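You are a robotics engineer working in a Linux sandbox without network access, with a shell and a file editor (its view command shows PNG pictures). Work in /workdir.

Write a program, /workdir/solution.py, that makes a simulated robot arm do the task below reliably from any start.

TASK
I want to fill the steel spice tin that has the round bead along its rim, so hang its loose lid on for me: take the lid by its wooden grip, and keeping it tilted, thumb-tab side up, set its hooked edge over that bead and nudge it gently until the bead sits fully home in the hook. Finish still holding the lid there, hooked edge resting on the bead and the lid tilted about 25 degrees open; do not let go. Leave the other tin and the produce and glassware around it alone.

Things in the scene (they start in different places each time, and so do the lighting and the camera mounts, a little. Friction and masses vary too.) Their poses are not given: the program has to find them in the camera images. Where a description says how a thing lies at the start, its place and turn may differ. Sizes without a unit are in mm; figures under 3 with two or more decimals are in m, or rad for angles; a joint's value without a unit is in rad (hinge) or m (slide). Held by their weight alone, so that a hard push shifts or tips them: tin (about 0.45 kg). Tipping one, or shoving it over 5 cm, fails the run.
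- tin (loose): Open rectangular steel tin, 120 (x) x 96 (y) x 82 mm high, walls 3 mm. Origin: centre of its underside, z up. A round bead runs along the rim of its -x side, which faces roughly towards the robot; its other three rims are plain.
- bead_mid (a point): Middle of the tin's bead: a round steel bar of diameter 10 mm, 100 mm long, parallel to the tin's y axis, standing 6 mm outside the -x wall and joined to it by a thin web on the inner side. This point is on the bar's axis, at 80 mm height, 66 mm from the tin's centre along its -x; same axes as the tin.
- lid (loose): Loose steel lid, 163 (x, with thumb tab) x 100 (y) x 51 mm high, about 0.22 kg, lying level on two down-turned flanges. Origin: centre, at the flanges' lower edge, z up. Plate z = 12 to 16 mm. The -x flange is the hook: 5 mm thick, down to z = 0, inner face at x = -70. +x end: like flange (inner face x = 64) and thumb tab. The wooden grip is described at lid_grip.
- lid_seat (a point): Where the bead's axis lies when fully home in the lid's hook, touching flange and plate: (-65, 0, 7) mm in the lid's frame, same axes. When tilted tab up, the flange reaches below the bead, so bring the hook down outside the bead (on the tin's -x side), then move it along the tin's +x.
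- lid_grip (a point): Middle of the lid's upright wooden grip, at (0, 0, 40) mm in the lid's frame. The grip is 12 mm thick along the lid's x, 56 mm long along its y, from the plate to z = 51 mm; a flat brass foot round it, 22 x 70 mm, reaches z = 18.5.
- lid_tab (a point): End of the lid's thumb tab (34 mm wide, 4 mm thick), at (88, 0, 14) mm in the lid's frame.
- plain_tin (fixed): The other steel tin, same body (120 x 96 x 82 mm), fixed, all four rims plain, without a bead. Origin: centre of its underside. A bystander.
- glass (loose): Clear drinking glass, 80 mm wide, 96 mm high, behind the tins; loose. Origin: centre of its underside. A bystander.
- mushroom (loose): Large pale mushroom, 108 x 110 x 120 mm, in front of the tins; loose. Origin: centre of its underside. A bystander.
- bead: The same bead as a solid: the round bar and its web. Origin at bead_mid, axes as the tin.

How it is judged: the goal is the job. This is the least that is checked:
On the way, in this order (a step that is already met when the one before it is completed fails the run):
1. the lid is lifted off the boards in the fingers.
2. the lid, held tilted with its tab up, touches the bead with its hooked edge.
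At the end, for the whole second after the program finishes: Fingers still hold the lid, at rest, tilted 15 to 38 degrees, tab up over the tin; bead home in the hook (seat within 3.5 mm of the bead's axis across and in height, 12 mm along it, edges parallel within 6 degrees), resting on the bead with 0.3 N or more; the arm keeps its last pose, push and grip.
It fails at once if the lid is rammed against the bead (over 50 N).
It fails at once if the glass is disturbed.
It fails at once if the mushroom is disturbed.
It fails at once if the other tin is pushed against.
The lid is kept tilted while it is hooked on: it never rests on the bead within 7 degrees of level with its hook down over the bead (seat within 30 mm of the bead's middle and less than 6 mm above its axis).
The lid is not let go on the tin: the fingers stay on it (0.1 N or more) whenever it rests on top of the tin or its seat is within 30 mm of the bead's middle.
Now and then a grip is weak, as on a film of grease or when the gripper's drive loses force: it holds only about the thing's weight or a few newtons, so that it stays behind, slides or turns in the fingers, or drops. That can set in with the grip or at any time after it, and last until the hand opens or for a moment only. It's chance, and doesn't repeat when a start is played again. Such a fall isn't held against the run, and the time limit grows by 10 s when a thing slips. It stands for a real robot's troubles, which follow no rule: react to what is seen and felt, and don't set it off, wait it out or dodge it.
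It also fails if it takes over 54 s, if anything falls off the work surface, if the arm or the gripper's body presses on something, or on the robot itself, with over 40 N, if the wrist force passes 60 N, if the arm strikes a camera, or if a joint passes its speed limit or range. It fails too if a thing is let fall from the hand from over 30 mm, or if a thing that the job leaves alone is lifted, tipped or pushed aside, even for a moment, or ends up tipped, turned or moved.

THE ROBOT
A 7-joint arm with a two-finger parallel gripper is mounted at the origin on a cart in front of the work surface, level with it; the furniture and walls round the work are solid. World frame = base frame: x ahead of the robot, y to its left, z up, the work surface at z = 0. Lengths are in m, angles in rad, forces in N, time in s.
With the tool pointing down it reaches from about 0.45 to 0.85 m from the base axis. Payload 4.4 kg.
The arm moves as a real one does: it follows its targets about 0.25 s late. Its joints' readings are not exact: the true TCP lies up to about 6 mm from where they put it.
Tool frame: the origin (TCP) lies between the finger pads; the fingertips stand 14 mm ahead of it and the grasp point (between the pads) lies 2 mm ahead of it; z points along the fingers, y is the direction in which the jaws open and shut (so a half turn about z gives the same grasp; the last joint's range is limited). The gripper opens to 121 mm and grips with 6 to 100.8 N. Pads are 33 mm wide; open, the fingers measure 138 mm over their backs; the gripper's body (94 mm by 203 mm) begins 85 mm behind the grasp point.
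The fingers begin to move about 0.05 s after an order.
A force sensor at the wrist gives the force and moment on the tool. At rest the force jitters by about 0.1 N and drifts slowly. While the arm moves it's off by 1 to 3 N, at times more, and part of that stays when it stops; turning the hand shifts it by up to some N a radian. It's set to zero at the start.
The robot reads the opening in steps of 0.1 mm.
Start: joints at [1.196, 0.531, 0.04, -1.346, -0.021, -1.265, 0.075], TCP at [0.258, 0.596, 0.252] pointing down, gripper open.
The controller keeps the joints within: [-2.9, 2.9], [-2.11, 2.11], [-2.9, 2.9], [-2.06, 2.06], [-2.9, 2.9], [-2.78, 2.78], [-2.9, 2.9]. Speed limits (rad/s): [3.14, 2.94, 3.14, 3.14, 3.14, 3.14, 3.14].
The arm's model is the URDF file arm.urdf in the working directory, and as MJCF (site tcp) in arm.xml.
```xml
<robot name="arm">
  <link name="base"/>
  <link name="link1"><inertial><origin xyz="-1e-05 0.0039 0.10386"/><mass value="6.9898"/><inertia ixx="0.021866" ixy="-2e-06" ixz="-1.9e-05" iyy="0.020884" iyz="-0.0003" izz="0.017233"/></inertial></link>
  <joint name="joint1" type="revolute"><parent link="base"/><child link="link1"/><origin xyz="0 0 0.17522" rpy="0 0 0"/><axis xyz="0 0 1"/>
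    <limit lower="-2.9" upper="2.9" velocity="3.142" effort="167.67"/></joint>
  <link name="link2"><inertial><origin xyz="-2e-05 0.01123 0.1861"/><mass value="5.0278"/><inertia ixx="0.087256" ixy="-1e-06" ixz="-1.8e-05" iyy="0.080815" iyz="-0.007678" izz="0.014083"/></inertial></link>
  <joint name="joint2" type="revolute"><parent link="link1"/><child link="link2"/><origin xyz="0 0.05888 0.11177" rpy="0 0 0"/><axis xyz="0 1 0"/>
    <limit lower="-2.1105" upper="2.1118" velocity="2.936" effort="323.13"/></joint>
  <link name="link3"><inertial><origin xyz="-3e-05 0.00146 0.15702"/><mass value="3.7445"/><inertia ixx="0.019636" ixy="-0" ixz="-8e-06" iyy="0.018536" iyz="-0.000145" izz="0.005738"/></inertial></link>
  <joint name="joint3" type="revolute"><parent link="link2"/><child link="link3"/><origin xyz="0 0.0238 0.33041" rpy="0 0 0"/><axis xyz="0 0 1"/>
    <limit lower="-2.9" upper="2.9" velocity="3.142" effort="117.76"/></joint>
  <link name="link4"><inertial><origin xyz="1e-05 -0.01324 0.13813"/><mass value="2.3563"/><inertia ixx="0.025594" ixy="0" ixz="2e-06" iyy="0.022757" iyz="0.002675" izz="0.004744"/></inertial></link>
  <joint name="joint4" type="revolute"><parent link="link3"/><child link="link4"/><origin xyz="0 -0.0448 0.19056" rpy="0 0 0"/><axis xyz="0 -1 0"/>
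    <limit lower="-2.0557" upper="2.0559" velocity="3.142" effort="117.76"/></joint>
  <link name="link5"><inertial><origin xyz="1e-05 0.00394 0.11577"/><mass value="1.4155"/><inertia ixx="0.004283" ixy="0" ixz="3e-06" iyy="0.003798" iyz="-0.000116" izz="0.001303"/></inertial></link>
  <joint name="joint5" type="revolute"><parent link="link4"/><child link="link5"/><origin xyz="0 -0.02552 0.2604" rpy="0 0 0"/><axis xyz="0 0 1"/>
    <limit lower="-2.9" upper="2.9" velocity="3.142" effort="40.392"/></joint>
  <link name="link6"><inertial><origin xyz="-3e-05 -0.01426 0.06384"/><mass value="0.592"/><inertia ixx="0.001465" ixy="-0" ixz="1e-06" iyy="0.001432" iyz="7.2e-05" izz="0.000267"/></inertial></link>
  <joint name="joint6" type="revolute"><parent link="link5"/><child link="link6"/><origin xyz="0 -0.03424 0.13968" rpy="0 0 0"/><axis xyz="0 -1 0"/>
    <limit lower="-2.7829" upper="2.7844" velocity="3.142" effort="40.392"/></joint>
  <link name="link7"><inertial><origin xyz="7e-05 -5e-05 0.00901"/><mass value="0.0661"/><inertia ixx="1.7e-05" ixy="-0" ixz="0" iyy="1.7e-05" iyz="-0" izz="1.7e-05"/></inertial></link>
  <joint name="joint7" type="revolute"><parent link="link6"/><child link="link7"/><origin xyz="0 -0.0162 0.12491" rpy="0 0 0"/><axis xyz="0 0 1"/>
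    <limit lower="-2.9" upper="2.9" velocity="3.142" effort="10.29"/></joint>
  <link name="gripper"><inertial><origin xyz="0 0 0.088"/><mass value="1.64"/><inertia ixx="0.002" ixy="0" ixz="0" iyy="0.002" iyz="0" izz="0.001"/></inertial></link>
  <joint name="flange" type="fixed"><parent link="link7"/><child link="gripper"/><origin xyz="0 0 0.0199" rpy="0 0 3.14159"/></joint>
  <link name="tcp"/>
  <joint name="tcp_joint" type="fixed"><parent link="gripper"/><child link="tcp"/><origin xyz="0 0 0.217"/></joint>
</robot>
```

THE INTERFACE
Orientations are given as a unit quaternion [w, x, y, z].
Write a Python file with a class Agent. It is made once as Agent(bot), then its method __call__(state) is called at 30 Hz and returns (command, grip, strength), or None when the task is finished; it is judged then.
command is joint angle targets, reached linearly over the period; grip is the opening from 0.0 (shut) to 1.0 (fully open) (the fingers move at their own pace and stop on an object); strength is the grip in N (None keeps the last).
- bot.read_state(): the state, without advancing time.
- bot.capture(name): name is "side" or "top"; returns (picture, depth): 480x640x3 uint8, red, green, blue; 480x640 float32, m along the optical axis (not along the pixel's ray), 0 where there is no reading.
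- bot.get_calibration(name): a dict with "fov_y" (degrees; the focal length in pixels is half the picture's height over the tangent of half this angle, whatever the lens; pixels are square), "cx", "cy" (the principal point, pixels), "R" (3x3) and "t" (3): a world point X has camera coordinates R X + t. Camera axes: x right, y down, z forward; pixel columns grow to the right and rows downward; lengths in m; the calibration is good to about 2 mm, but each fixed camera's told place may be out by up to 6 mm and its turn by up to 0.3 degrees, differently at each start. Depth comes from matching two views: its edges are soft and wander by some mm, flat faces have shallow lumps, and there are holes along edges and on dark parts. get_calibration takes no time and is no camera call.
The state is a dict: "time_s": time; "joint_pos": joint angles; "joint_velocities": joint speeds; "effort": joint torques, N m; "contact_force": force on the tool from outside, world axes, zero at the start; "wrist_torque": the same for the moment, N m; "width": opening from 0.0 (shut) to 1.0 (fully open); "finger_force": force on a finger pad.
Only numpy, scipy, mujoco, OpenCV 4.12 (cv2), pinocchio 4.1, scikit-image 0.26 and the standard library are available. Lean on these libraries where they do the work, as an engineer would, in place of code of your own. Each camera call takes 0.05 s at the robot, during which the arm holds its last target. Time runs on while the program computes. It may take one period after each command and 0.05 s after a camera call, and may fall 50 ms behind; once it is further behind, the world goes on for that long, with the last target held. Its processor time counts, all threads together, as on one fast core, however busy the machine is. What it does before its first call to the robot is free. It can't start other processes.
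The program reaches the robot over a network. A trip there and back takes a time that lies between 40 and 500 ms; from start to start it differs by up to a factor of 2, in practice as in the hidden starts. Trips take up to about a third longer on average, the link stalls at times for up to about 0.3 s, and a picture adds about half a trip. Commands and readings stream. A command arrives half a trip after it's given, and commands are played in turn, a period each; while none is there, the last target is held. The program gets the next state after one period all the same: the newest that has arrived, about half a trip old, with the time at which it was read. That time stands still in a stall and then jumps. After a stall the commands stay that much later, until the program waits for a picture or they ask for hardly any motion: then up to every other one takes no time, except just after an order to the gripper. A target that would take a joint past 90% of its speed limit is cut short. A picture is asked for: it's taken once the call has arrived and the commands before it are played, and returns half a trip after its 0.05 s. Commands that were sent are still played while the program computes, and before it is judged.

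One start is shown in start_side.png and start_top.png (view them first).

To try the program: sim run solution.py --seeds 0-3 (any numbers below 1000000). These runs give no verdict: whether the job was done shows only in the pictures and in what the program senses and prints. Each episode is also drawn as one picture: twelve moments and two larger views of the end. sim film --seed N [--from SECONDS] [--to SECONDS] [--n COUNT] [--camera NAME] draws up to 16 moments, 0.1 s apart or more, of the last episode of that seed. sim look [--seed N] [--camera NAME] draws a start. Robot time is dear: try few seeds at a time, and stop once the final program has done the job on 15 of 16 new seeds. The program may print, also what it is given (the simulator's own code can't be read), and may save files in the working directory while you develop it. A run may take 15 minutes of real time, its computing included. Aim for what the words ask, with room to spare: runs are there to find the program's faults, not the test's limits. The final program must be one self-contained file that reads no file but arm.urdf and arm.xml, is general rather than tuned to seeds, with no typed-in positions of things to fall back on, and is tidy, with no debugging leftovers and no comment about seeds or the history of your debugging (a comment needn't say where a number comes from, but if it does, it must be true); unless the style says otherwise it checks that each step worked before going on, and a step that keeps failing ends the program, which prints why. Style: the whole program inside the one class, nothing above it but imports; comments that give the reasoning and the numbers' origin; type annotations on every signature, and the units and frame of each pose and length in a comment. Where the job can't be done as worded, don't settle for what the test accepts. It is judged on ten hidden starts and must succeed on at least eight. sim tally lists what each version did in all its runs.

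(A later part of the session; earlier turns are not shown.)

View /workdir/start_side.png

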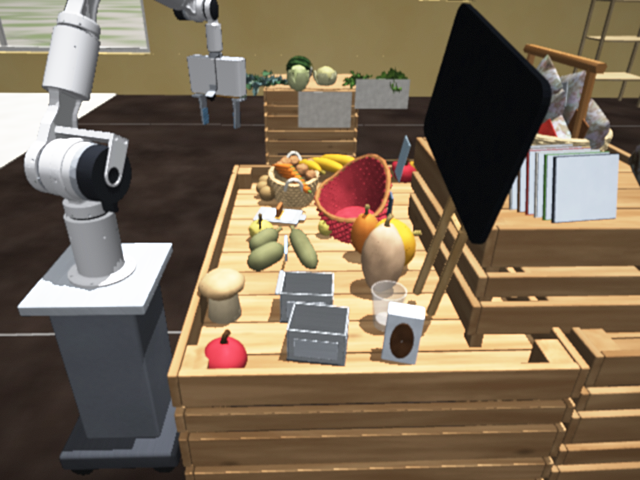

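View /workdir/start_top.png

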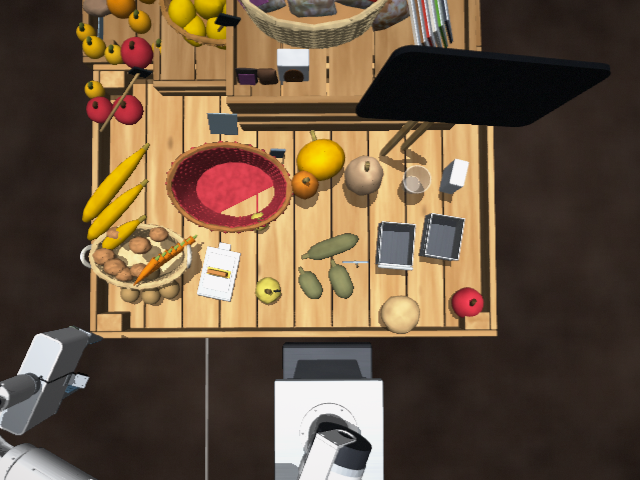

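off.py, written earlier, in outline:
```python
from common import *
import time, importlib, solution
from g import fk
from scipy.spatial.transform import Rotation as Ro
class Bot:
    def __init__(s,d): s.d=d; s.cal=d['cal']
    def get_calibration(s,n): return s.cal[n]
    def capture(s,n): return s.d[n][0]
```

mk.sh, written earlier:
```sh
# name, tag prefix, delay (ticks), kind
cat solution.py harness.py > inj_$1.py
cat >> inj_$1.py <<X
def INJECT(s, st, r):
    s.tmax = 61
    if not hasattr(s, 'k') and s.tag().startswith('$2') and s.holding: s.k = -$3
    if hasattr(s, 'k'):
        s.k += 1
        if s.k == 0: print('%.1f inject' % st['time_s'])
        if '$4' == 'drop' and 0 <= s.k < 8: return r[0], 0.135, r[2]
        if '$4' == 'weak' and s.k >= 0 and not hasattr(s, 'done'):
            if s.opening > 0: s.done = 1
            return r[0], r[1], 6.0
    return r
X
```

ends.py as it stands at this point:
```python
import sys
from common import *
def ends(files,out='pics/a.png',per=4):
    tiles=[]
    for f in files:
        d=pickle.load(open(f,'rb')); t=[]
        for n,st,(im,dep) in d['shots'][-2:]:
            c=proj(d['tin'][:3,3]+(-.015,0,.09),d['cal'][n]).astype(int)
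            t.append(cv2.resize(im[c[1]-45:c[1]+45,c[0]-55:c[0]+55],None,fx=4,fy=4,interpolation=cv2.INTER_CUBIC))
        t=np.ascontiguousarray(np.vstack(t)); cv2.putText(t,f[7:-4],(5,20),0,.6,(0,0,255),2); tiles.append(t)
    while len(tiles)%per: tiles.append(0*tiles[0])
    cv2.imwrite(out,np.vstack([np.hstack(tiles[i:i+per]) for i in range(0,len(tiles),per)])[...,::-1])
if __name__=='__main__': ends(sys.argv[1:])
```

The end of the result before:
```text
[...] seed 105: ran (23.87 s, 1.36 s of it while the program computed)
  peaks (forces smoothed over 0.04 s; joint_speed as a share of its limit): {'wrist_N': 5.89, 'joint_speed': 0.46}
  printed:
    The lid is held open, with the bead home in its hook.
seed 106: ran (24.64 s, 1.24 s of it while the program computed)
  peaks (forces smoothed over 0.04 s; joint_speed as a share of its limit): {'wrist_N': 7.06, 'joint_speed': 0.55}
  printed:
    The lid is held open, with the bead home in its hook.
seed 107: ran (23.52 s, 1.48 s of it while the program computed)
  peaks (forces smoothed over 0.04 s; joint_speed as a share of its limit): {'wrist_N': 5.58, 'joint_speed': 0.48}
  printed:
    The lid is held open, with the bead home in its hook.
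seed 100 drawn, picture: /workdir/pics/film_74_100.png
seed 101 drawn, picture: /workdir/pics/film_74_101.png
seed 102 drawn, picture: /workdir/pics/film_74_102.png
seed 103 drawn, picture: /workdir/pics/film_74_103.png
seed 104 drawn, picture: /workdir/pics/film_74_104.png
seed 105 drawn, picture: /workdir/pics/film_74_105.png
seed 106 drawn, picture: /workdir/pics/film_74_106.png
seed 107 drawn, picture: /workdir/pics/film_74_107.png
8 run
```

```bash
cd /workdir; sim run solution.py --seeds 108-115; python - <<'E'
import cv2,glob,numpy as np
T=[];U=[]
for s in range(100,116):
    im=cv2.imread(sorted(glob.glob(f'pics/film_*_{s}.png'))[-1])
    t=cv2.resize(im[675+180:675+350,600+190:600+400],None,fx=2.2,fy=2.2,interpolation=cv2.INTER_CUBIC); cv2.putText(t,str(s),(5,25),0,.8,(255,255,255),2); T.append(np.clip(t*1.35,0,255).astype(np.uint8))
    a=cv2.resize(im[:225,:300],None,fx=2,fy=2)
cv2.imwrite('pics/a.png',np.vstack([np.hstack(T[i:i+4]) for i in range(0,16,4)]))
E
grep -c "    def " solution.py; grep "^    def " solution.py | cut -d'(' -f1 | sort | uniq -d; sim tally
```

View /workdir/pics/a.png

```text
seed 108: ran (23.45 s, 1.34 s of it while the program computed)
  peaks (forces smoothed over 0.04 s; joint_speed as a share of its limit): {'wrist_N': 5.47, 'joint_speed': 0.57}
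  printed:
    The lid is held open, with the bead home in its hook.
seed 109: ran (24.22 s, 1.51 s of it while the program computed)
  peaks (forces smoothed over 0.04 s; joint_speed as a share of its limit): {'wrist_N': 5.18, 'joint_speed': 0.56}
  printed:
    The lid is held open, with the bead home in its hook.
seed 110: ran (25.12 s, 1.4 s of it while the program computed)
  peaks (forces smoothed over 0.04 s; joint_speed as a share of its limit): {'wrist_N': 4.1, 'joint_speed': 0.58}
  printed:
    The lid is held open, with the bead home in its hook.
seed 111: ran (23.7 s, 1.48 s of it while the program computed)
  peaks (forces smoothed over 0.04 s; joint_speed as a share of its limit): {'wrist_N': 5.59, 'joint_speed': 0.43}
  printed:
    The lid is held open, with the bead home in its hook.
seed 112: ran (23.97 s, 1.28 s of it while the program computed)
  peaks (forces smoothed over 0.04 s; joint_speed as a share of its limit): {'wrist_N': 4.86, 'joint_speed': 0.58}
  printed:
    The lid is held open, with the bead home in its hook.
seed 113: ran (22.64 s, 1.29 s of it while the program computed)
  peaks (forces smoothed over 0.04 s; joint_speed as a share of its limit): {'wrist_N': 4.02, 'joint_speed': 0.57}
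  printed:
    The lid is held open, with the bead home in its hook.
seed 114: ran (24.96 s, 1.46 s of it while the program computed)
  peaks (forces smoothed over 0.04 s; joint_speed as a share of its limit): {'wrist_N': 5.7, 'joint_speed': 0.65}
  printed:
    The lid is held open, with the bead home in its hook.
seed 115: ran (25.86 s, 1.3 s of it while the program computed)
  peaks (forces smoothed over 0.04 s; joint_speed as a share of its limit): {'wrist_N': 3.77, 'joint_speed': 0.58}
  printed:
    The lid is held open, with the bead home in its hook.
seed 108 drawn, picture: /workdir/pics/film_82_108.png
seed 109 drawn, picture: /workdir/pics/film_82_109.png
seed 110 drawn, picture: /workdir/pics/film_82_110.png
seed 111 drawn, picture: /workdir/pics/film_82_111.png
seed 112 drawn, picture: /workdir/pics/film_82_112.png
seed 113 drawn, picture: /workdir/pics/film_82_113.png
seed 114 drawn, picture: /workdir/pics/film_82_114.png
seed 115 drawn, picture: /workdir/pics/film_82_115.png
8 run
66
versions 1-3: 14 runs
version 4, dbg.py: 4 runs, on seeds 0,5,8-9; peak wrist force 5 N, highest fall 0 mm, largest shift of a thing to be left alone 0 mm
version 5, inj_b.py: 1 runs, on seeds 11; peak wrist force 24 N, highest fall 26 mm, largest shift of a thing to be left alone 0 mm
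version 6, inj_d.py: 1 runs, on seeds 13; peak wrist force 4 N, highest fall 0 mm, largest shift of a thing to be left alone 0 mm
version 7, inj_a.py: 1 runs, on seeds 10; peak wrist force 24 N, highest fall 69 mm, largest shift of a thing to be left alone 0 mm
version 8, inj_c.py: 1 runs, on seeds 12; peak wrist force 11 N, highest fall 16 mm, largest shift of a thing to be left alone 0 mm
version 9, probe.py: 36 runs, on seeds 10-45; peak wrist force 0 N, highest fall 0 mm, largest shift of a thing to be left alone 0 mm
version 10, dbg.py: 4 runs, on seeds 6,11,42,45; peak wrist force 8 N, highest fall 0 mm, largest shift of a thing to be left alone 0 mm
version 11, inj_d.py: 1 runs, on seeds 16; peak wrist force 6 N, highest fall 0 mm, largest shift of a thing to be left alone 0 mm
version 12, inj_a.py: 1 runs, on seeds 14; peak wrist force 8 N, highest fall 117 mm, largest shift of a thing to be left alone 0 mm
version 13, inj_b.py: 1 runs, on seeds 15; peak wrist force 7 N, highest fall 63 mm, largest shift of a thing to be left alone 0 mm
version 14, inj_c.py: 1 runs, on seeds 17; peak wrist force 36 N, highest fall 3 mm, largest shift of a thing to be left alone 0 mm
version 15, solution.py as it stands: 16 runs, on seeds 100-115; peak wrist force 7 N, highest fall 0 mm, largest shift of a thing to be left alone 0 mm
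```

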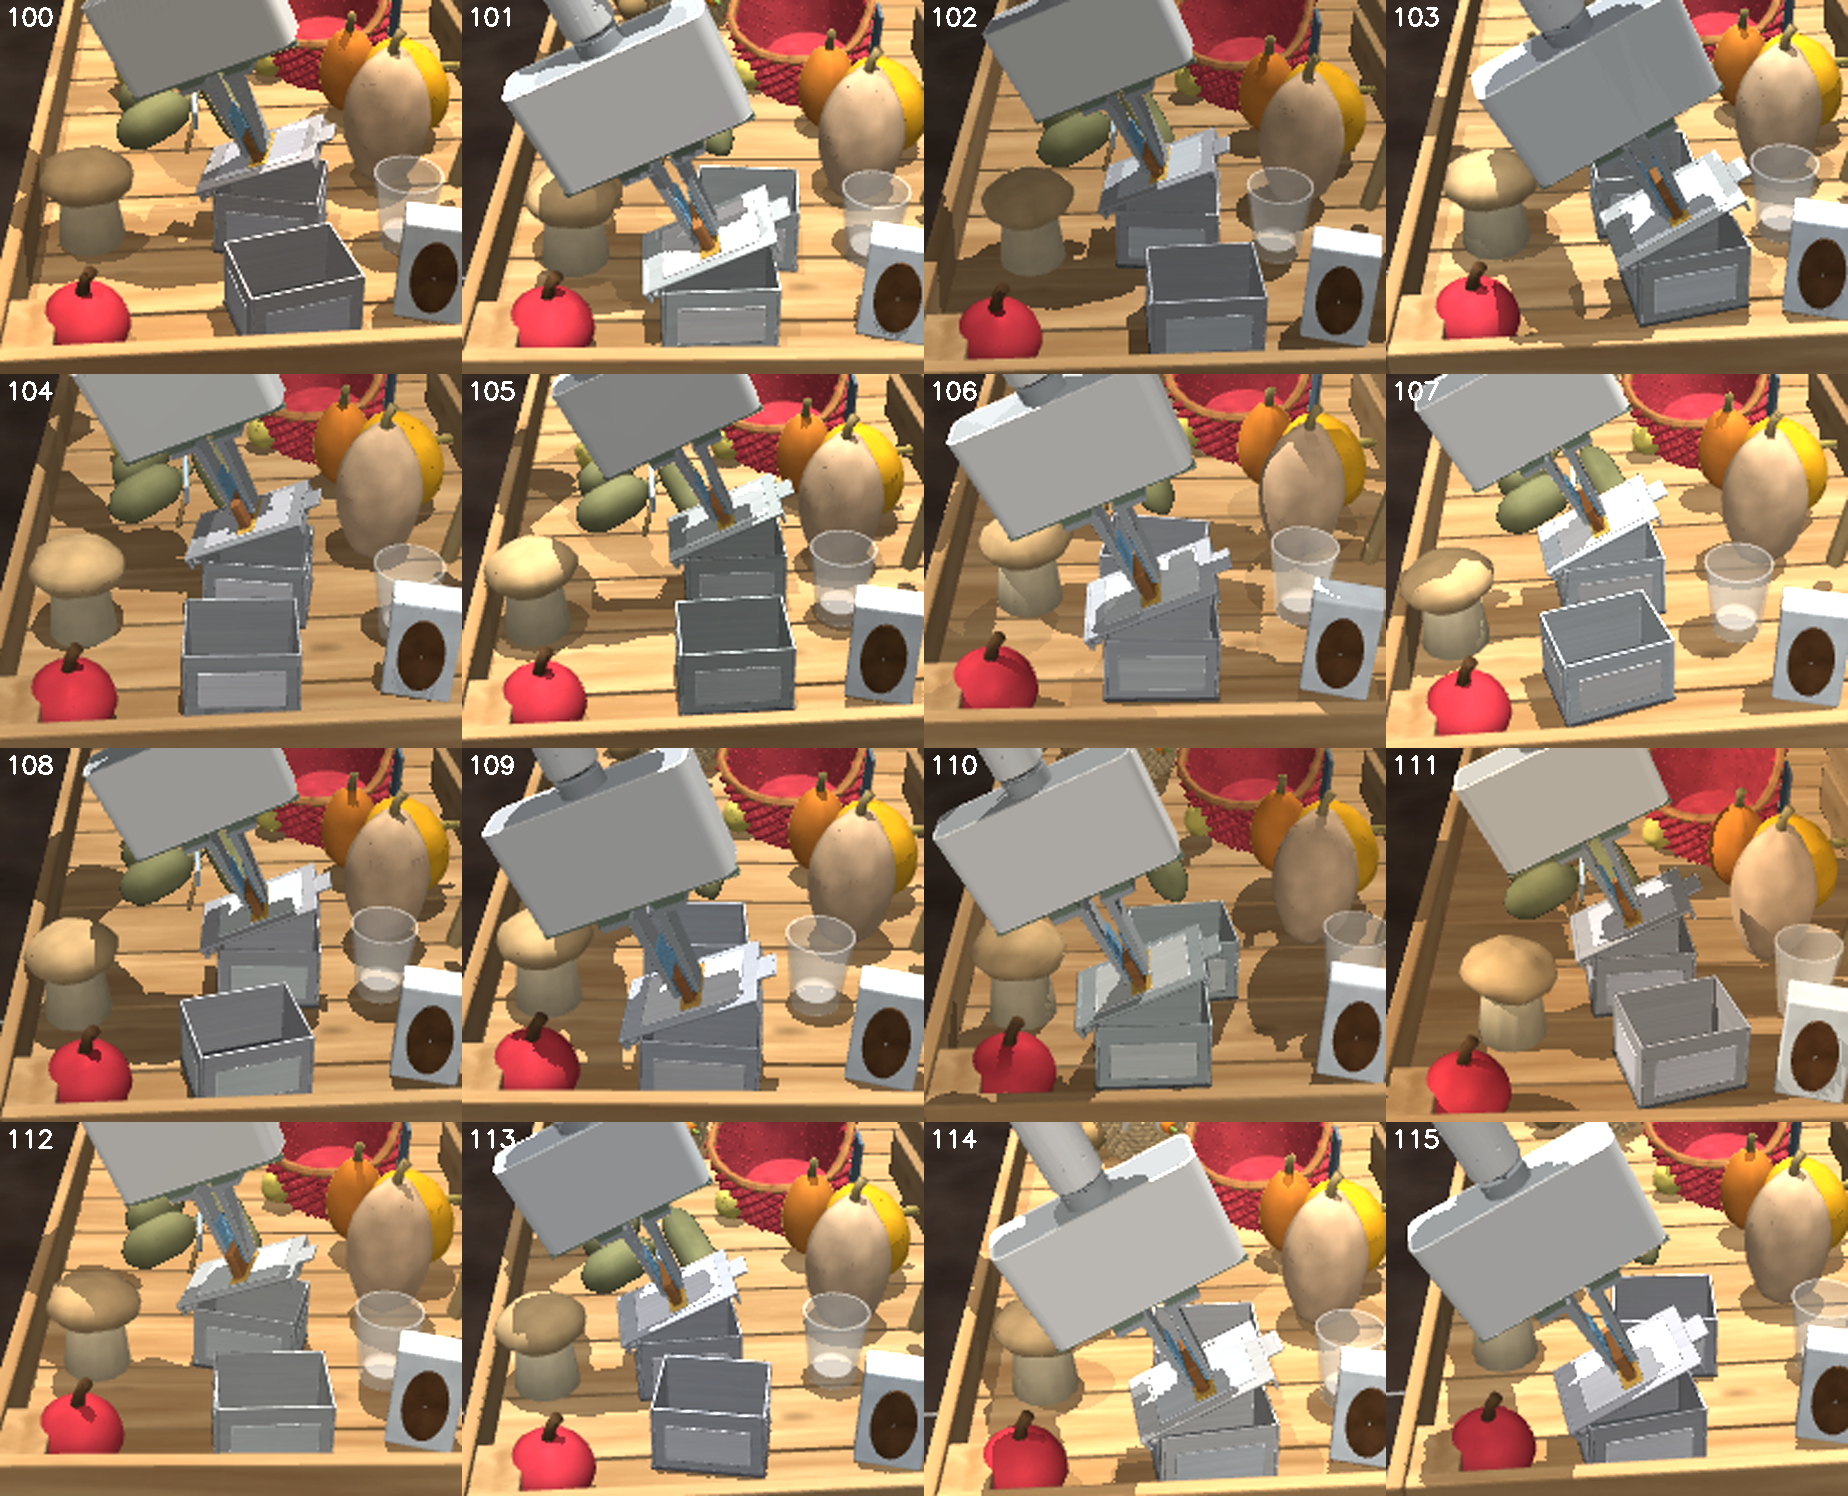

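```bash
cd /workdir; cat > mock.py <<'E'
from off import *
from collections import deque
for sag in (0,0.012,0.04):
    d=load(3); a=solution.Agent(Bot(d)); top=a._look('top'); a.tin,_=a._find_tins(top); lid=a._find_lid(top,False); a._plan_grasp(lid,top)
    a.target=a._posture(a._hooked(.008,.02,a.hold),a.tin_swivel); a.holding=True; a.opening=0; a.job=a._recover(True,lid,np.eye(4))
    Q=deque([a.target]*8,maxlen=8); t=0; released=None; w=.012
    while True:
        t+=1/30; z=a._tool(Q[0])[2,3]; w=a.opening if a.opening>0 else .012
        if a.opening>0 and released is None: released=(round(t,1),round((z-.041-sag)*1e3,1))
        F=np.array([0,0,min(max(.041+sag-z,0)*5e3,20)*(released is None)])
        r=a(dict(time_s=t,joint_pos=Q[0],contact_force=F,wrist_torque=0*F,width=w/.121,finger_force=50.*(w<.02)))
        if r is None: break
        Q.append(r[0])
    print('sag',sag,'released (s, lid height mm)',released,'done at',round(t,1),'holding',a.holding)
E
python mock.py 2>&1 | tail; mkdir -p dev; mv common.py per.py t1.py hm.py reach.py g.py off.py plan.py plot.py pz.py ends.py stats*.py mock.py probe.py harness.py dbg.py inj_*.py mk.sh *.txt data starts dev/; ls; sim tally solution.py
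```

```text
sag 0 released (s, lid height mm) (8.1, np.float64(-0.3)) done at 10.0 holding True
sag 0.012 released (s, lid height mm) (7.2, np.float64(-1.0)) done at 9.3 holding True
sag 0.04 released (s, lid height mm) (4.2, np.float64(-3.9)) done at 6.4 holding True
arm.urdf
arm.xml
dev
pics
solution.py
start_side.png
start_top.png
versions 1-3: 14 runs
version 4, dbg.py: 4 runs, on seeds 0,5,8-9; peak wrist force 5 N, highest fall 0 mm, largest shift of a thing to be left alone 0 mm
version 5, inj_b.py: 1 runs, on seeds 11; peak wrist force 24 N, highest fall 26 mm, largest shift of a thing to be left alone 0 mm
version 6, inj_d.py: 1 runs, on seeds 13; peak wrist force 4 N, highest fall 0 mm, largest shift of a thing to be left alone 0 mm
version 7, inj_a.py: 1 runs, on seeds 10; peak wrist force 24 N, highest fall 69 mm, largest shift of a thing to be left alone 0 mm
version 8, inj_c.py: 1 runs, on seeds 12; peak wrist force 11 N, highest fall 16 mm, largest shift of a thing to be left alone 0 mm
version 9, probe.py: 36 runs, on seeds 10-45; peak wrist force 0 N, highest fall 0 mm, largest shift of a thing to be left alone 0 mm
version 10, dbg.py: 4 runs, on seeds 6,11,42,45; peak wrist force 8 N, highest fall 0 mm, largest shift of a thing to be left alone 0 mm
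version 11, inj_d.py: 1 runs, on seeds 16; peak wrist force 6 N, highest fall 0 mm, largest shift of a thing to be left alone 0 mm
version 12, inj_a.py: 1 runs, on seeds 14; peak wrist force 8 N, highest fall 117 mm, largest shift of a thing to be left alone 0 mm
version 13, inj_b.py: 1 runs, on seeds 15; peak wrist force 7 N, highest fall 63 mm, largest shift of a thing to be left alone 0 mm
version 14, inj_c.py: 1 runs, on seeds 17; peak wrist force 36 N, highest fall 3 mm, largest shift of a thing to be left alone 0 mm
version 15, solution.py as it stands: 16 runs, on seeds 100-115; peak wrist force 7 N, highest fall 0 mm, largest shift of a thing to be left alone 0 mm
```

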